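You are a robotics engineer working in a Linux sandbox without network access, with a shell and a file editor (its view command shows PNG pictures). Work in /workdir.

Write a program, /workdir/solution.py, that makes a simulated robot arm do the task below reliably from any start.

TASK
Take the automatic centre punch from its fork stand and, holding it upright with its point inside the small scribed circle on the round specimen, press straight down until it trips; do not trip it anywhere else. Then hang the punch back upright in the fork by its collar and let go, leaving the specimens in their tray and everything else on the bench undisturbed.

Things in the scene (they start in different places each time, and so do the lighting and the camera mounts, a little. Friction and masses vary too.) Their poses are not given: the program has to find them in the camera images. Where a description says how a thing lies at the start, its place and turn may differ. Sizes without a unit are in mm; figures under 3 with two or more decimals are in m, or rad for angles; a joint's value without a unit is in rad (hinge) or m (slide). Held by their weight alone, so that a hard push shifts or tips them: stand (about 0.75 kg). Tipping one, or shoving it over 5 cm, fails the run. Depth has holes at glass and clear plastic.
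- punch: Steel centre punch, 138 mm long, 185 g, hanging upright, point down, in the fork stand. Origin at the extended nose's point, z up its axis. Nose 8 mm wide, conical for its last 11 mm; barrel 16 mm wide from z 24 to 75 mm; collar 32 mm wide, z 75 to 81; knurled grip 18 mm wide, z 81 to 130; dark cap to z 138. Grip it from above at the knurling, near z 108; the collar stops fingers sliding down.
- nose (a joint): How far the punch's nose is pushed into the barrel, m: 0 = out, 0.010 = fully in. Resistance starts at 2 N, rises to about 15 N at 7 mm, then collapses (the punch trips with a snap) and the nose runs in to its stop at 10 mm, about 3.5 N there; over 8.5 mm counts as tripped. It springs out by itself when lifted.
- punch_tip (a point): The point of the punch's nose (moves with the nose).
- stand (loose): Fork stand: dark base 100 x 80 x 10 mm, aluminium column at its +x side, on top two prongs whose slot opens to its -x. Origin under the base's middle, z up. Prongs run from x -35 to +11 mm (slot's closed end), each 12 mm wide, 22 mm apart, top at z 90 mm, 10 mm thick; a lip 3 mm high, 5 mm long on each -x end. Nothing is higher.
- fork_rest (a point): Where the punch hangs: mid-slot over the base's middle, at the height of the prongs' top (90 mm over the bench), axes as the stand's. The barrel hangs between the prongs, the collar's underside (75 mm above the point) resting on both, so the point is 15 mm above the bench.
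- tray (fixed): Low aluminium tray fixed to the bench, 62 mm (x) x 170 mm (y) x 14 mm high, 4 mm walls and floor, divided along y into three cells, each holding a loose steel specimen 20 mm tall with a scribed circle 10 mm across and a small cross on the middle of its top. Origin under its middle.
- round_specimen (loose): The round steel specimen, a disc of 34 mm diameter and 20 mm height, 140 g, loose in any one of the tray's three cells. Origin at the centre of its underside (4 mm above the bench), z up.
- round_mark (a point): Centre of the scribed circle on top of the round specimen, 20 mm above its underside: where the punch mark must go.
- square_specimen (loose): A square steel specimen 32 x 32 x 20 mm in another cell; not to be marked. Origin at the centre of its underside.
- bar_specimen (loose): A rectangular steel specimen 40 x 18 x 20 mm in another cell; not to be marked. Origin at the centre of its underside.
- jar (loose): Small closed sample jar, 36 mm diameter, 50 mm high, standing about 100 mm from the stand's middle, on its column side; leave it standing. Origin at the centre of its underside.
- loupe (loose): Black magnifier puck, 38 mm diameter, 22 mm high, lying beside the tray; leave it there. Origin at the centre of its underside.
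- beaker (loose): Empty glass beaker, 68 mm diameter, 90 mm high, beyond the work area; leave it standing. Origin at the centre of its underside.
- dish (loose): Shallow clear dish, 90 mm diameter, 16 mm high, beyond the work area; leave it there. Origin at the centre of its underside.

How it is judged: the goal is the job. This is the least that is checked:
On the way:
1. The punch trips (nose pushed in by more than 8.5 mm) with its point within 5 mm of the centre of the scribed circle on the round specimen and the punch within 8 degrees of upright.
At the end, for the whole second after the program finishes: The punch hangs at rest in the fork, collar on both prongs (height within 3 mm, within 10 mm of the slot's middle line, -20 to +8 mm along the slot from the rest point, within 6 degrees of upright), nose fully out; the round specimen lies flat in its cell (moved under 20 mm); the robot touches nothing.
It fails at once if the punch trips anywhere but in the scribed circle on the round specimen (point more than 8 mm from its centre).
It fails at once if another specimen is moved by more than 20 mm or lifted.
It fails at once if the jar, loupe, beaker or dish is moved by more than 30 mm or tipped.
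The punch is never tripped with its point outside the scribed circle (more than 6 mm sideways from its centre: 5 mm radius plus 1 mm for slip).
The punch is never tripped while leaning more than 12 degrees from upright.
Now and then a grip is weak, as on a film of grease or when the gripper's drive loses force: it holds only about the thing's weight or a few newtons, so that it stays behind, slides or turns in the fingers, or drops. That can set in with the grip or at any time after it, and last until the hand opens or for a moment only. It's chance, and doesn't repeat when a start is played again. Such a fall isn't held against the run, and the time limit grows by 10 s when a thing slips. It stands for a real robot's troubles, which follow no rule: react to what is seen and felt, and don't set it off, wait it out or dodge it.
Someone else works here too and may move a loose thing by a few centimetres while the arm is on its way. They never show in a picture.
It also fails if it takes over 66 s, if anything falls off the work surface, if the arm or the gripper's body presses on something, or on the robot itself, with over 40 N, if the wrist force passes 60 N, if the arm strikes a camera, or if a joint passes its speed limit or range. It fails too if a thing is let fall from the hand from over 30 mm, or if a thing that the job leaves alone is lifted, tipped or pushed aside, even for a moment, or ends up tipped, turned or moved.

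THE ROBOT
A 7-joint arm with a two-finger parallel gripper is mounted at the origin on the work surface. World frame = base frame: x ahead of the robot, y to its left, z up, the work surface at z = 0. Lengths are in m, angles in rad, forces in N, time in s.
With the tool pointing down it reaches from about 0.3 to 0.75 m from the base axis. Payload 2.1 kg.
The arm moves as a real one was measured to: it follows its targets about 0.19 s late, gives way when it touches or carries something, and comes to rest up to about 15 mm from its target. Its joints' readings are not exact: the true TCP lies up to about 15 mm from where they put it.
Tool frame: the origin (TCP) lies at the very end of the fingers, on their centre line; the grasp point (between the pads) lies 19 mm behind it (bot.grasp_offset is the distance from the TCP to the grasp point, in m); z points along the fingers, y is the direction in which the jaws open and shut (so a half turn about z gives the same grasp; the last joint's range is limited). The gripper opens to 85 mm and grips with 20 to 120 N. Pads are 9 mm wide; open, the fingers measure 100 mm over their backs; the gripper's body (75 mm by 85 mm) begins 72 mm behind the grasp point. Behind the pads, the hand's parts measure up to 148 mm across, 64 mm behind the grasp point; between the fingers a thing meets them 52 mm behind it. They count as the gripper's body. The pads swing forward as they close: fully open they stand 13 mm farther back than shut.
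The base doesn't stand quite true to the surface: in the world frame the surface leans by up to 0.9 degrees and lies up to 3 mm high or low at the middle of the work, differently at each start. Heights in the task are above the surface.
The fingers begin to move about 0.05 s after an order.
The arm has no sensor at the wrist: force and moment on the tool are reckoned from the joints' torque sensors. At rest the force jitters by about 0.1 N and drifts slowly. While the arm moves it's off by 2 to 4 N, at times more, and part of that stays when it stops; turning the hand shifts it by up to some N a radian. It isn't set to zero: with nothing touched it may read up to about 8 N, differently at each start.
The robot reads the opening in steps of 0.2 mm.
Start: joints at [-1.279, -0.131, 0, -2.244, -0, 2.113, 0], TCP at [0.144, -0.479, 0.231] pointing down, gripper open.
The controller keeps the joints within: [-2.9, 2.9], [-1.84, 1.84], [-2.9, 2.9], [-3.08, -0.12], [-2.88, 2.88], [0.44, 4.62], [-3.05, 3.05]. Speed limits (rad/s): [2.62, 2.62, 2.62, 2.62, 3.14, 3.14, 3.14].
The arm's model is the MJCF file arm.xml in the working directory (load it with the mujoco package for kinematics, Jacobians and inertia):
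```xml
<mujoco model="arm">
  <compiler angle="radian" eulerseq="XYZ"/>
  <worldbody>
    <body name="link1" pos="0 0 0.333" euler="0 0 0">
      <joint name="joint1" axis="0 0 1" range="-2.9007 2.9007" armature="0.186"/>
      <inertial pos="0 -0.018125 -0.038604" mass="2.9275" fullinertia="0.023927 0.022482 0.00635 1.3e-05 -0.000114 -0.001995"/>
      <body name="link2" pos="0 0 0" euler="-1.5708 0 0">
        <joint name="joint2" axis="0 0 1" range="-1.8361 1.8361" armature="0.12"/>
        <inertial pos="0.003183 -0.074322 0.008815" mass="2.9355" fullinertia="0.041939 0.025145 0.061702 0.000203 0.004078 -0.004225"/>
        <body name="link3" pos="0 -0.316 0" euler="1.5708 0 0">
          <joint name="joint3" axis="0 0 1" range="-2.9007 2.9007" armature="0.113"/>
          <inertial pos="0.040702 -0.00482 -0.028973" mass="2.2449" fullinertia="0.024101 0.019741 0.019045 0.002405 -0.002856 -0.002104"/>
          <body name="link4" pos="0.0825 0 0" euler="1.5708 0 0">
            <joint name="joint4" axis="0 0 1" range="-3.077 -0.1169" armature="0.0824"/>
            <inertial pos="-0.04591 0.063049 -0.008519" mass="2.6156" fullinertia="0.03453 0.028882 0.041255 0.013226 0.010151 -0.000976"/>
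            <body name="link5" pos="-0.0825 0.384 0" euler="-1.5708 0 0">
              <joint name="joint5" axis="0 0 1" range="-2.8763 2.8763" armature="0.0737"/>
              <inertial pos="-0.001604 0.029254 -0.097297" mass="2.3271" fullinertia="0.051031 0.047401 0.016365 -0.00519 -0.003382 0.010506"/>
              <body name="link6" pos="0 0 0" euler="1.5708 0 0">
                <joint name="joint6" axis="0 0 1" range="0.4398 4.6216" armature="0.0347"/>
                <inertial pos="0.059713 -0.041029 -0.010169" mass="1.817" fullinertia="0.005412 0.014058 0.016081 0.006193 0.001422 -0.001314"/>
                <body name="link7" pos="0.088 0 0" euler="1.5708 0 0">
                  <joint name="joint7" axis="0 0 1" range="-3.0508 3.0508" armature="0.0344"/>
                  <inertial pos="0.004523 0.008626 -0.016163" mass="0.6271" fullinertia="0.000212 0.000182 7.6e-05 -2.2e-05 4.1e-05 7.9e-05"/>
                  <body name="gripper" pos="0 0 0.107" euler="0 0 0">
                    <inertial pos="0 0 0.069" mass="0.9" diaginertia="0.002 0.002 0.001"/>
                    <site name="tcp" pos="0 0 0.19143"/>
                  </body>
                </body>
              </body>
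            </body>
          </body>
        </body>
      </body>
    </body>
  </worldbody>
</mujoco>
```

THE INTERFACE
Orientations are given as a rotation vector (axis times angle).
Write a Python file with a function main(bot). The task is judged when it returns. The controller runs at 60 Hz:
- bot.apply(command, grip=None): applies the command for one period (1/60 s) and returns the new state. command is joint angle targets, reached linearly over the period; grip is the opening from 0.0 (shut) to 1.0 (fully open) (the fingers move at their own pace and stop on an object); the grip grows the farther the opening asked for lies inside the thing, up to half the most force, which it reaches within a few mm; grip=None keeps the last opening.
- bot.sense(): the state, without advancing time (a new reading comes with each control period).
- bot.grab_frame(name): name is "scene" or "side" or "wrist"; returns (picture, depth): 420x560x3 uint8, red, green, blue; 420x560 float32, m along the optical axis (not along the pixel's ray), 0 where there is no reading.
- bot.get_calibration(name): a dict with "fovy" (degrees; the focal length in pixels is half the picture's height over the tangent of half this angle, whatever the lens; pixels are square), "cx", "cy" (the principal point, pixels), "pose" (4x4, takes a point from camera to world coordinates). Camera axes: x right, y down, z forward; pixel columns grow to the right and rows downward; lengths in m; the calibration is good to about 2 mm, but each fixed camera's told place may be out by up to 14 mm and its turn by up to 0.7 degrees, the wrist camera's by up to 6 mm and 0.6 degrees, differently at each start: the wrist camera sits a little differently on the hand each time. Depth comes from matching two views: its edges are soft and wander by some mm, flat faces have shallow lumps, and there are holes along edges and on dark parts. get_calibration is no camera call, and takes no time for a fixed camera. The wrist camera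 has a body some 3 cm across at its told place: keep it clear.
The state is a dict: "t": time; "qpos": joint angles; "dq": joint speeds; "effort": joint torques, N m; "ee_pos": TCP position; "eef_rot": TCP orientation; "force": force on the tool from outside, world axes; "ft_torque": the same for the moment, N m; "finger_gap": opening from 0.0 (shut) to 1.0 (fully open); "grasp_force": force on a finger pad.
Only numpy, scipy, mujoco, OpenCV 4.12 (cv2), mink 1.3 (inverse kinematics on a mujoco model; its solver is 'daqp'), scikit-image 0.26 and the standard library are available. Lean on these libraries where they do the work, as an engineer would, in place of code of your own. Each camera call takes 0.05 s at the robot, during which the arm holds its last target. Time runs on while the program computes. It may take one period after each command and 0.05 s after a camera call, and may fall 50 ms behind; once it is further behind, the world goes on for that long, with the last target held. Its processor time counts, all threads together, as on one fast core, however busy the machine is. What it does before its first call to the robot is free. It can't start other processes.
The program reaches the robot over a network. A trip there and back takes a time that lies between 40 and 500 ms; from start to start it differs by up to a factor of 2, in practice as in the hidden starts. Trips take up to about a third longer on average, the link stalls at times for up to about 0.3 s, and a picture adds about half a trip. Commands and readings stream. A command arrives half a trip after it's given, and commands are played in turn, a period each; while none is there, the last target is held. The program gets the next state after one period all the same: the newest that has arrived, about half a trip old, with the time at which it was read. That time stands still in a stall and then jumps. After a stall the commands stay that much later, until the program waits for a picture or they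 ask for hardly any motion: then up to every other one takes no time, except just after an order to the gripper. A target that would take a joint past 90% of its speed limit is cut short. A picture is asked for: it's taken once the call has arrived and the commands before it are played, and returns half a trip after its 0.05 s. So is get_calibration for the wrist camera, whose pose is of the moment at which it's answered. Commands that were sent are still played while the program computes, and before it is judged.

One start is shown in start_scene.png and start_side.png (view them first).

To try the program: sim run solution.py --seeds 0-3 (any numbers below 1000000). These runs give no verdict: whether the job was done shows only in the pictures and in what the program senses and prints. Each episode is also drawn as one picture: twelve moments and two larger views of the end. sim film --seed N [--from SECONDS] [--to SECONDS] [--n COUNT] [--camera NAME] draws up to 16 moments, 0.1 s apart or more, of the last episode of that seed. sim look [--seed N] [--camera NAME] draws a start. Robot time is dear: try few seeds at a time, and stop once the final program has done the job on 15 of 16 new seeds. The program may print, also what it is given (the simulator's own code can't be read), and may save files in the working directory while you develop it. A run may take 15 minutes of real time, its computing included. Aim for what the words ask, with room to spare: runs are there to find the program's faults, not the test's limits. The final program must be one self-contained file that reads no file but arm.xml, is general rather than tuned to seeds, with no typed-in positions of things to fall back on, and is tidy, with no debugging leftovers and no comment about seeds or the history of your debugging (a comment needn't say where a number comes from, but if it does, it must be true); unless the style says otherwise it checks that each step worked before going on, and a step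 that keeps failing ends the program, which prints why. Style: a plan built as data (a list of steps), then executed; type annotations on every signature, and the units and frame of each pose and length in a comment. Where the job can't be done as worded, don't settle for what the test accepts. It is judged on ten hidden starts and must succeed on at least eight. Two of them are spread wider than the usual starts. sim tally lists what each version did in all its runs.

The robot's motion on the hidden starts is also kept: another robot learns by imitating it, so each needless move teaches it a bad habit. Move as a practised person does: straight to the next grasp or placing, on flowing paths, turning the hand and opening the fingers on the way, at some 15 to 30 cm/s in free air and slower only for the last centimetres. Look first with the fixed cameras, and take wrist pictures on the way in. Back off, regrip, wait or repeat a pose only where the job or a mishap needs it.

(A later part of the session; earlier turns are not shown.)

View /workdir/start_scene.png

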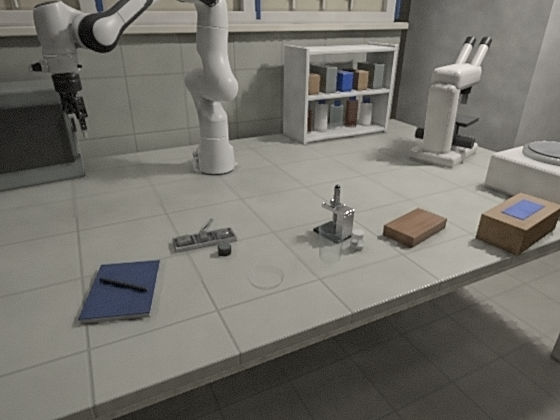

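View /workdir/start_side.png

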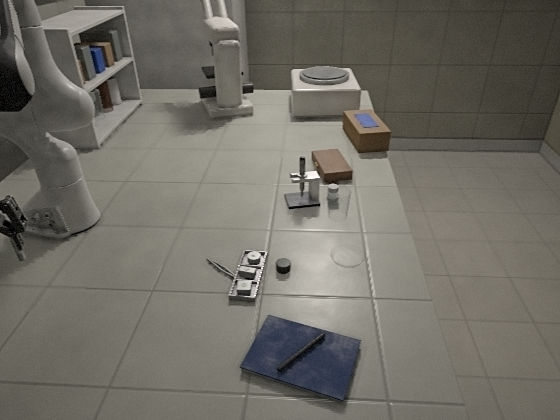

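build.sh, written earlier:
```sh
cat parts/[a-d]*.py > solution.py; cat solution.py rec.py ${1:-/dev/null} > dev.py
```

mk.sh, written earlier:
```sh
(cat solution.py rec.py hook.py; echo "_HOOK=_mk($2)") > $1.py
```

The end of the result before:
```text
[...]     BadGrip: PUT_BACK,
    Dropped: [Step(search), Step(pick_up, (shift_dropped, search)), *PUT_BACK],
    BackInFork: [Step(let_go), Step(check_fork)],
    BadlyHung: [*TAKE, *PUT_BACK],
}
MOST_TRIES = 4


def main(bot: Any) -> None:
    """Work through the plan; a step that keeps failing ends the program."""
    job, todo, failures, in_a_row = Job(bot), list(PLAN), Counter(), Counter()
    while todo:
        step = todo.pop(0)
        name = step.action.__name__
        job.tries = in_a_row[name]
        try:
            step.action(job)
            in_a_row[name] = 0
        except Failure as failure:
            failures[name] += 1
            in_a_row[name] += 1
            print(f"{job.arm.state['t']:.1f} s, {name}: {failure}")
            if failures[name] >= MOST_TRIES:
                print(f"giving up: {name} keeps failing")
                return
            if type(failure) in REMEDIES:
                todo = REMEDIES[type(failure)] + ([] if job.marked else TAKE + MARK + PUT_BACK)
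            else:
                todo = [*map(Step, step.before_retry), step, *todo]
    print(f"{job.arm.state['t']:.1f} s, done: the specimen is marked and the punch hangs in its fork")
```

```bash
cd /workdir && cat build.sh mk.sh && cat parts/a_head.py parts/b_arm.py
```

```bash
cd /workdir && cat parts/c_see.py
```

```bash
cd /workdir && cat parts/d_job.py
```

```text
cat parts/[a-d]*.py > solution.py; cat solution.py rec.py ${1:-/dev/null} > dev.py
(cat solution.py rec.py hook.py; echo "_HOOK=_mk($2)") > $1.py
"""Take the centre punch from its fork, trip it on the round specimen's mark and hang it back.

Units are m, rad, N and s. Poses are 4x4 matrices. Frames:
  world  the base frame, as the joint readings give it
  tool   origin at the TCP, z along the fingers, y across the jaws, the wrist camera on its -x side
  punch  origin at the extended point, z up the axis
  stand  origin under the base's middle, z up, the slot opening to -x
"Height" is always measured from the bench surface.
"""
from __future__ import annotations

from collections import Counter, deque
from dataclasses import dataclass
from typing import Any, Callable, Sequence

import cv2
import mink
import mujoco
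import numpy as np
from scipy import ndimage, optimize
from scipy.spatial.transform import Rotation

Array = np.ndarray
cv2.setNumThreads(1)

DT = 1 / 60                       # s, control period
UP = np.array([0.0, 0.0, 1.0])    # unit vector, world


class Failure(Exception):
    """A step's check did not pass."""


class BadGrip(Failure):
    """The punch is still in the hand, but has to be gripped afresh."""


class Dropped(Failure):
    """The punch is neither in the hand nor known to be in the fork."""


class BackInFork(Failure):
    """The punch has left the fingers, but hangs in the fork."""


class BadlyHung(Failure):
    """The punch is in the fork, but not at its rest."""


def pose(rotation: Array, position: Sequence[float]) -> Array:
    """4x4 pose from a rotation matrix and a position (m)."""
    result = np.eye(4)
    result[:3, :3], result[:3, 3] = rotation, position
    return result


def transform(frame: Array, points: Array) -> Array:
    """Points (m) given in `frame`, expressed in that frame's parent."""
    return np.asarray(points) @ frame[:3, :3].T + frame[:3, 3]


def about_z(yaw: float) -> Array:
    """Rotation by `yaw` (rad) about z."""
    return Rotation.from_euler("z", yaw).as_matrix()


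def pointing_down(yaw: float) -> Array:
    """Tool orientation (world) with the fingers down and tool x at `yaw` (rad)."""
    return about_z(yaw) @ np.diag([1.0, -1.0, -1.0])


def turn_onto(source: Array, target: Array) -> Array:
    """Smallest rotation that takes direction `source` to direction `target`."""
    return Rotation.align_vectors([target], [source])[0].as_matrix()


def unit(vector: Array) -> Array:
    """`vector` scaled to length 1."""
    return vector / np.linalg.norm(vector)


def azimuth(vector: Array) -> float:
    """Direction (rad) of a vector's xy part."""
    return float(np.arctan2(vector[1], vector[0]))


def wrap(angle: float) -> float:
    """`angle` (rad) brought into -pi..pi."""
    return (angle + np.pi) % (2 * np.pi) - np.pi


def within(position: Array, inner: float, outer: float) -> Array:
    """`position` (world, m) moved radially to between `inner` and `outer` (m) from the base axis."""
    radius = np.hypot(*position[:2])
    return np.r_[position[:2] * np.clip(radius, inner, outer) / radius, position[2]]


def box_grid(*axes: Sequence[float]) -> Array:
    """All combinations of the values on `axes`, one per row."""
    return np.stack(np.meshgrid(*axes, indexing="ij"), -1).reshape(-1, len(axes))


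# ---------------------------------------------------------------- the arm

# The arm's servo is a spring and damper in joint space plus one at the flange.
JOINT_SPRING = np.array([40.0, 30, 50, 25, 35, 25, 10])             # N m/rad
JOINT_DAMPER = np.array([5.7, 7.4, 7.0, 5.9, 3.8, 2.5, 1.25])       # N m s/rad
FLANGE_SPRING = np.array([400.0] * 3 + [15.0] * 3)                  # N/m, N m/rad
FLANGE_DAMPER = np.array([37.0] * 3 + [2.0] * 3)                    # N s/m, N m s/rad
# Joint 3 is not needed: it is left wherever its friction holds it, so it gets no help.
JOINT_FRICTION = np.array([0.6, 0.92, 0.0, 0.78, 0.85, 0.59, 0.38])  # N m
JOINT_SAG = np.array([0.15, -1.2, 0.0, 0.5, 0.0, 0.21, -0.05])       # N m, usual steady shortfall
TRIM_LIMIT = np.array([1.0, 1.5, 0.0, 1.2, 0.6, 0.6, 0.4])          # N m
JAW_SPAN = 0.085                  # m, full opening
MOST_JOINT_SPEED = 1.7            # rad/s
STRAIGHTEST_ELBOW = -0.72         # rad, joint 4: keeps the arm away from full stretch
NEAREST = 0.31                    # m from the base axis, for a TCP that is only passing
TURN_SPEED = 1.0                  # rad/s, of the hand
BLEND_TICKS = 25                  # periods over which a path's corners and ends are rounded


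@dataclass
class Waypoint:
    """A TCP pose (world, m) and the speed (m/s) on the way to it."""
    tcp: Array
    speed: float


class Arm:
    """Streams TCP poses to the robot, making up for its lag, friction and sag."""

    def __init__(self, bot: Any) -> None:
        self.bot = bot
        self.model = mujoco.MjModel.from_xml_path("arm.xml")
        self.joint_range = self.model.jnt_range.T + [[0.02], [-0.02]]  # rad, lowest and highest command
        self.model.jnt_range[3, 1] = STRAIGHTEST_ELBOW
        self.state = bot.sense()
        self.config = mink.Configuration(self.model, self.state["qpos"])
        self.tcp_task = mink.FrameTask("tcp", "site", position_cost=1.0, orientation_cost=0.2,
                                       lm_damping=1.0)
        self.elbow_task = mink.PostureTask(self.model, cost=[0, 0, 0.3, 0, 0, 0, 0])
        self.limits = [mink.ConfigurationLimit(self.model, min_distance_from_limits=0.08),
                       mink.VelocityLimit(self.model, {f"joint{n}": MOST_JOINT_SPEED for n in range(1, 8)})]
        self.goal = self.tcp                      # TCP pose last asked for (world, m)
        self.joints = [self.config.q.copy()] * 2  # rad, joint goals sent so far
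        self.trims = [np.zeros(7)] * 2            # N m, learnt torque corrections sent so far
        self.heading = np.zeros(7)                # -1..1, the way each joint last moved
        self.push = np.zeros(3)                   # N, world: force the tool is to exert
        self.push_at = np.zeros(3)                # m, tool: where it does so
        self.delay_ticks = 12                     # periods from a command to its reading

    @property
    def tcp(self) -> Array:
        """TCP pose as read (world, m)."""
        return pose(Rotation.from_rotvec(self.state["eef_rot"]).as_matrix(), self.state["ee_pos"])

    @property
    def gap(self) -> float:
        """Opening of the jaws (m)."""
        return self.state["finger_gap"] * JAW_SPAN

    def solve(self, config: mink.Configuration, goal: Array, duration: float) -> Array:
        """Bring `config` toward TCP pose `goal` (world, m) for `duration` (s); gives its joints (rad)."""
        self.tcp_task.set_target(mink.SE3.from_matrix(goal))
        self.elbow_task.set_target(self.state["qpos"])
        speed = mink.solve_ik(config, [self.tcp_task, self.elbow_task], duration, "daqp",
                              damping=1e-5, limits=self.limits)
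        config.integrate_inplace(speed, duration)
        return config.q.copy()

    def tick(self, goal: Array, opening: float | None = None, learn: bool = True) -> None:
        """One period toward TCP pose `goal` (world, m), with the jaws sent to `opening` (m)."""
        self.goal = goal
        joints = self.solve(self.config, goal, DT)
        speed = (joints - self.joints[-1]) / DT
        acceleration = (speed - (self.joints[-1] - self.joints[-2]) / DT) / DT
        self.heading = np.clip(self.heading + np.clip(speed * DT / 0.0005, -0.4, 0.4), -1, 1)

        data, hand = self.config.data, self.model.body("gripper").id
        flange, contact, inertial = np.zeros((6, 7)), np.zeros((3, 7)), np.zeros(7)
        mujoco.mj_forward(self.model, data)
        mujoco.mj_jacBody(self.model, data, flange[:3], flange[3:], hand)
        mujoco.mj_jac(self.model, data, contact, None, transform(goal, self.push_at), hand)
        mujoco.mj_mulM(self.model, data, inertial, np.clip(acceleration, -5, 5))
        spring = np.diag(JOINT_SPRING) + flange.T * FLANGE_SPRING @ flange
        damper = np.diag(JOINT_DAMPER) + flange.T * FLANGE_DAMPER @ flange

        trim = self.learnt_trim(spring) if learn else self.trims[-1]
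        torque = (inertial + damper @ speed + JOINT_FRICTION * self.heading + JOINT_SAG + trim
                  + contact.T @ self.push)
        command = np.clip(joints + np.linalg.solve(spring, torque), *self.joint_range)
        self.joints.append(joints)
        self.trims.append(trim)
        self.state = self.bot.apply(command, None if opening is None else opening / JAW_SPAN)

    def learnt_trim(self, spring: Array) -> Array:
        """Move the torque correction (N m) toward what the newest reading shows was needed."""
        # The link's delay varies, so the reading is set against the nearest recent goal.
        recent = np.array(self.joints[-(self.delay_ticks + 30):])
        errors = recent - self.state["qpos"]
        error = errors[np.argmin(np.linalg.norm(errors, axis=1))]
        sent = self.trims[max(0, len(self.trims) - self.delay_ticks - 8)]
        calm = 1 / (1 + (np.linalg.norm(self.state["dq"]) / 0.25) ** 2)
        trim = self.trims[-1] + calm * DT / 0.2 * (sent + spring @ error - self.trims[-1])
        return np.clip(trim, -TRIM_LIMIT, TRIM_LIMIT)

    def path(self, waypoints: Sequence[Waypoint]) -> list[Array]:
        """One TCP pose (world, m) per period along the waypoints, corners and ends rounded."""
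        last = Rotation.from_matrix(self.goal[:3, :3])
        knots, times = [np.r_[self.goal[:3, 3], last.as_quat()]], [0.0]
        for point in waypoints:
            rotation = Rotation.from_matrix(point.tcp[:3, :3])
            distance = np.linalg.norm(point.tcp[:3, 3] - knots[-1][:3])
            turn = (rotation * last.inv()).magnitude()
            times.append(times[-1] + max(distance / point.speed, turn / TURN_SPEED, DT))
            quaternion = rotation.as_quat()
            knots.append(np.r_[point.tcp[:3, 3], quaternion * np.copysign(1, quaternion @ knots[-1][3:])])
            last = rotation
        clock = np.arange(2 - BLEND_TICKS, times[-1] / DT + BLEND_TICKS) * DT
        window = np.hanning(BLEND_TICKS + 2)[1:-1]
        rows = np.transpose([np.convolve(np.interp(clock, times, column), window / window.sum(), "valid")
                             for column in np.transpose(knots)])
        return [pose(rotation, row[:3])
                for rotation, row in zip(Rotation.from_quat(rows[:, 3:]).as_matrix(), rows)]

    def swing(self, start: Array, end: Waypoint) -> list[Waypoint]:
        """Waypoints from TCP pose `start` (world, m) to `end` that turn the way the last joint can."""
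        def spin(tcp: Array) -> float:
            outward = azimuth(tcp[:3, 3])
            return outward + wrap(azimuth(tcp[:3, 1]) + np.pi / 2 - outward)

        first, last = spin(start), spin(end.tcp)
        lean = about_z(-first) @ start[:3, :3]
        change = Rotation.from_matrix(about_z(-last) @ end.tcp[:3, :3] @ lean.T)
        waypoints = []
        for part in np.linspace(0, 1, 7)[1:-1]:
            rotation = about_z(first + part * (last - first)) @ (change ** part).as_matrix() @ lean
            position = start[:3, 3] + part * (end.tcp[:3, 3] - start[:3, 3])
            waypoints.append(Waypoint(pose(rotation, within(position, NEAREST, np.inf)), end.speed))
        return [*waypoints, end]

    def can_follow(self, waypoints: Sequence[Waypoint]) -> bool:
        """Whether the path stays within the arm's reach and its joints' ranges and speeds."""
        config = mink.Configuration(self.model, self.config.q)
        for goal in self.path(waypoints)[::3]:
            self.solve(config, goal, 3 * DT)
            error = self.tcp_task.compute_error(config)
            if np.linalg.norm(error[:3]) > 0.004 or np.linalg.norm(error[3:]) > 0.02:
                return False
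        return True

    def move(self, waypoints: Sequence[Waypoint], opening: float | None = None,
             watch: Callable[[], None] | None = None) -> None:
        """Follow the waypoints, jaws to `opening` (m); brake if `watch` raises a Failure."""
        for goal in self.path(waypoints):
            stride = goal[:3, 3] - self.goal[:3, 3]
            self.tick(goal, opening)
            try:
                if watch:
                    watch()
            except Failure:
                for share in np.linspace(1, 0, 12):
                    self.tick(pose(goal[:3, :3], self.goal[:3, 3] + share * stride), learn=False)
                raise

    def hold(self, duration: float) -> None:
        """Stay at the goal for `duration` (s)."""
        for _ in range(round(duration / DT)):
            self.tick(self.goal, learn=False)

    def line_up(self, point: Array, tolerance: float) -> None:
        """Hold the goal until `point` (m, tool) is within `tolerance` (m) of it, sideways."""
        for tick in range(int(1.5 / DT)):
            miss = transform(self.tcp, point) - transform(self.goal, point)
            if np.hypot(*miss[:2]) < tolerance * (1 + tick * DT / 2) and abs(miss[2]) < 0.005:
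                return
            self.tick(self.goal)
        raise Failure(f"the arm stays {1000 * np.linalg.norm(miss):.1f} mm off its goal")

    def work_jaws(self, opening: float, done: Callable[[], bool]) -> None:
        """Hold the goal and send the jaws to `opening` (m) until `done`, for 1.5 s at most."""
        for _ in range(int(1.5 / DT)):
            self.tick(self.goal, opening, learn=False)
            if done():
                return
```

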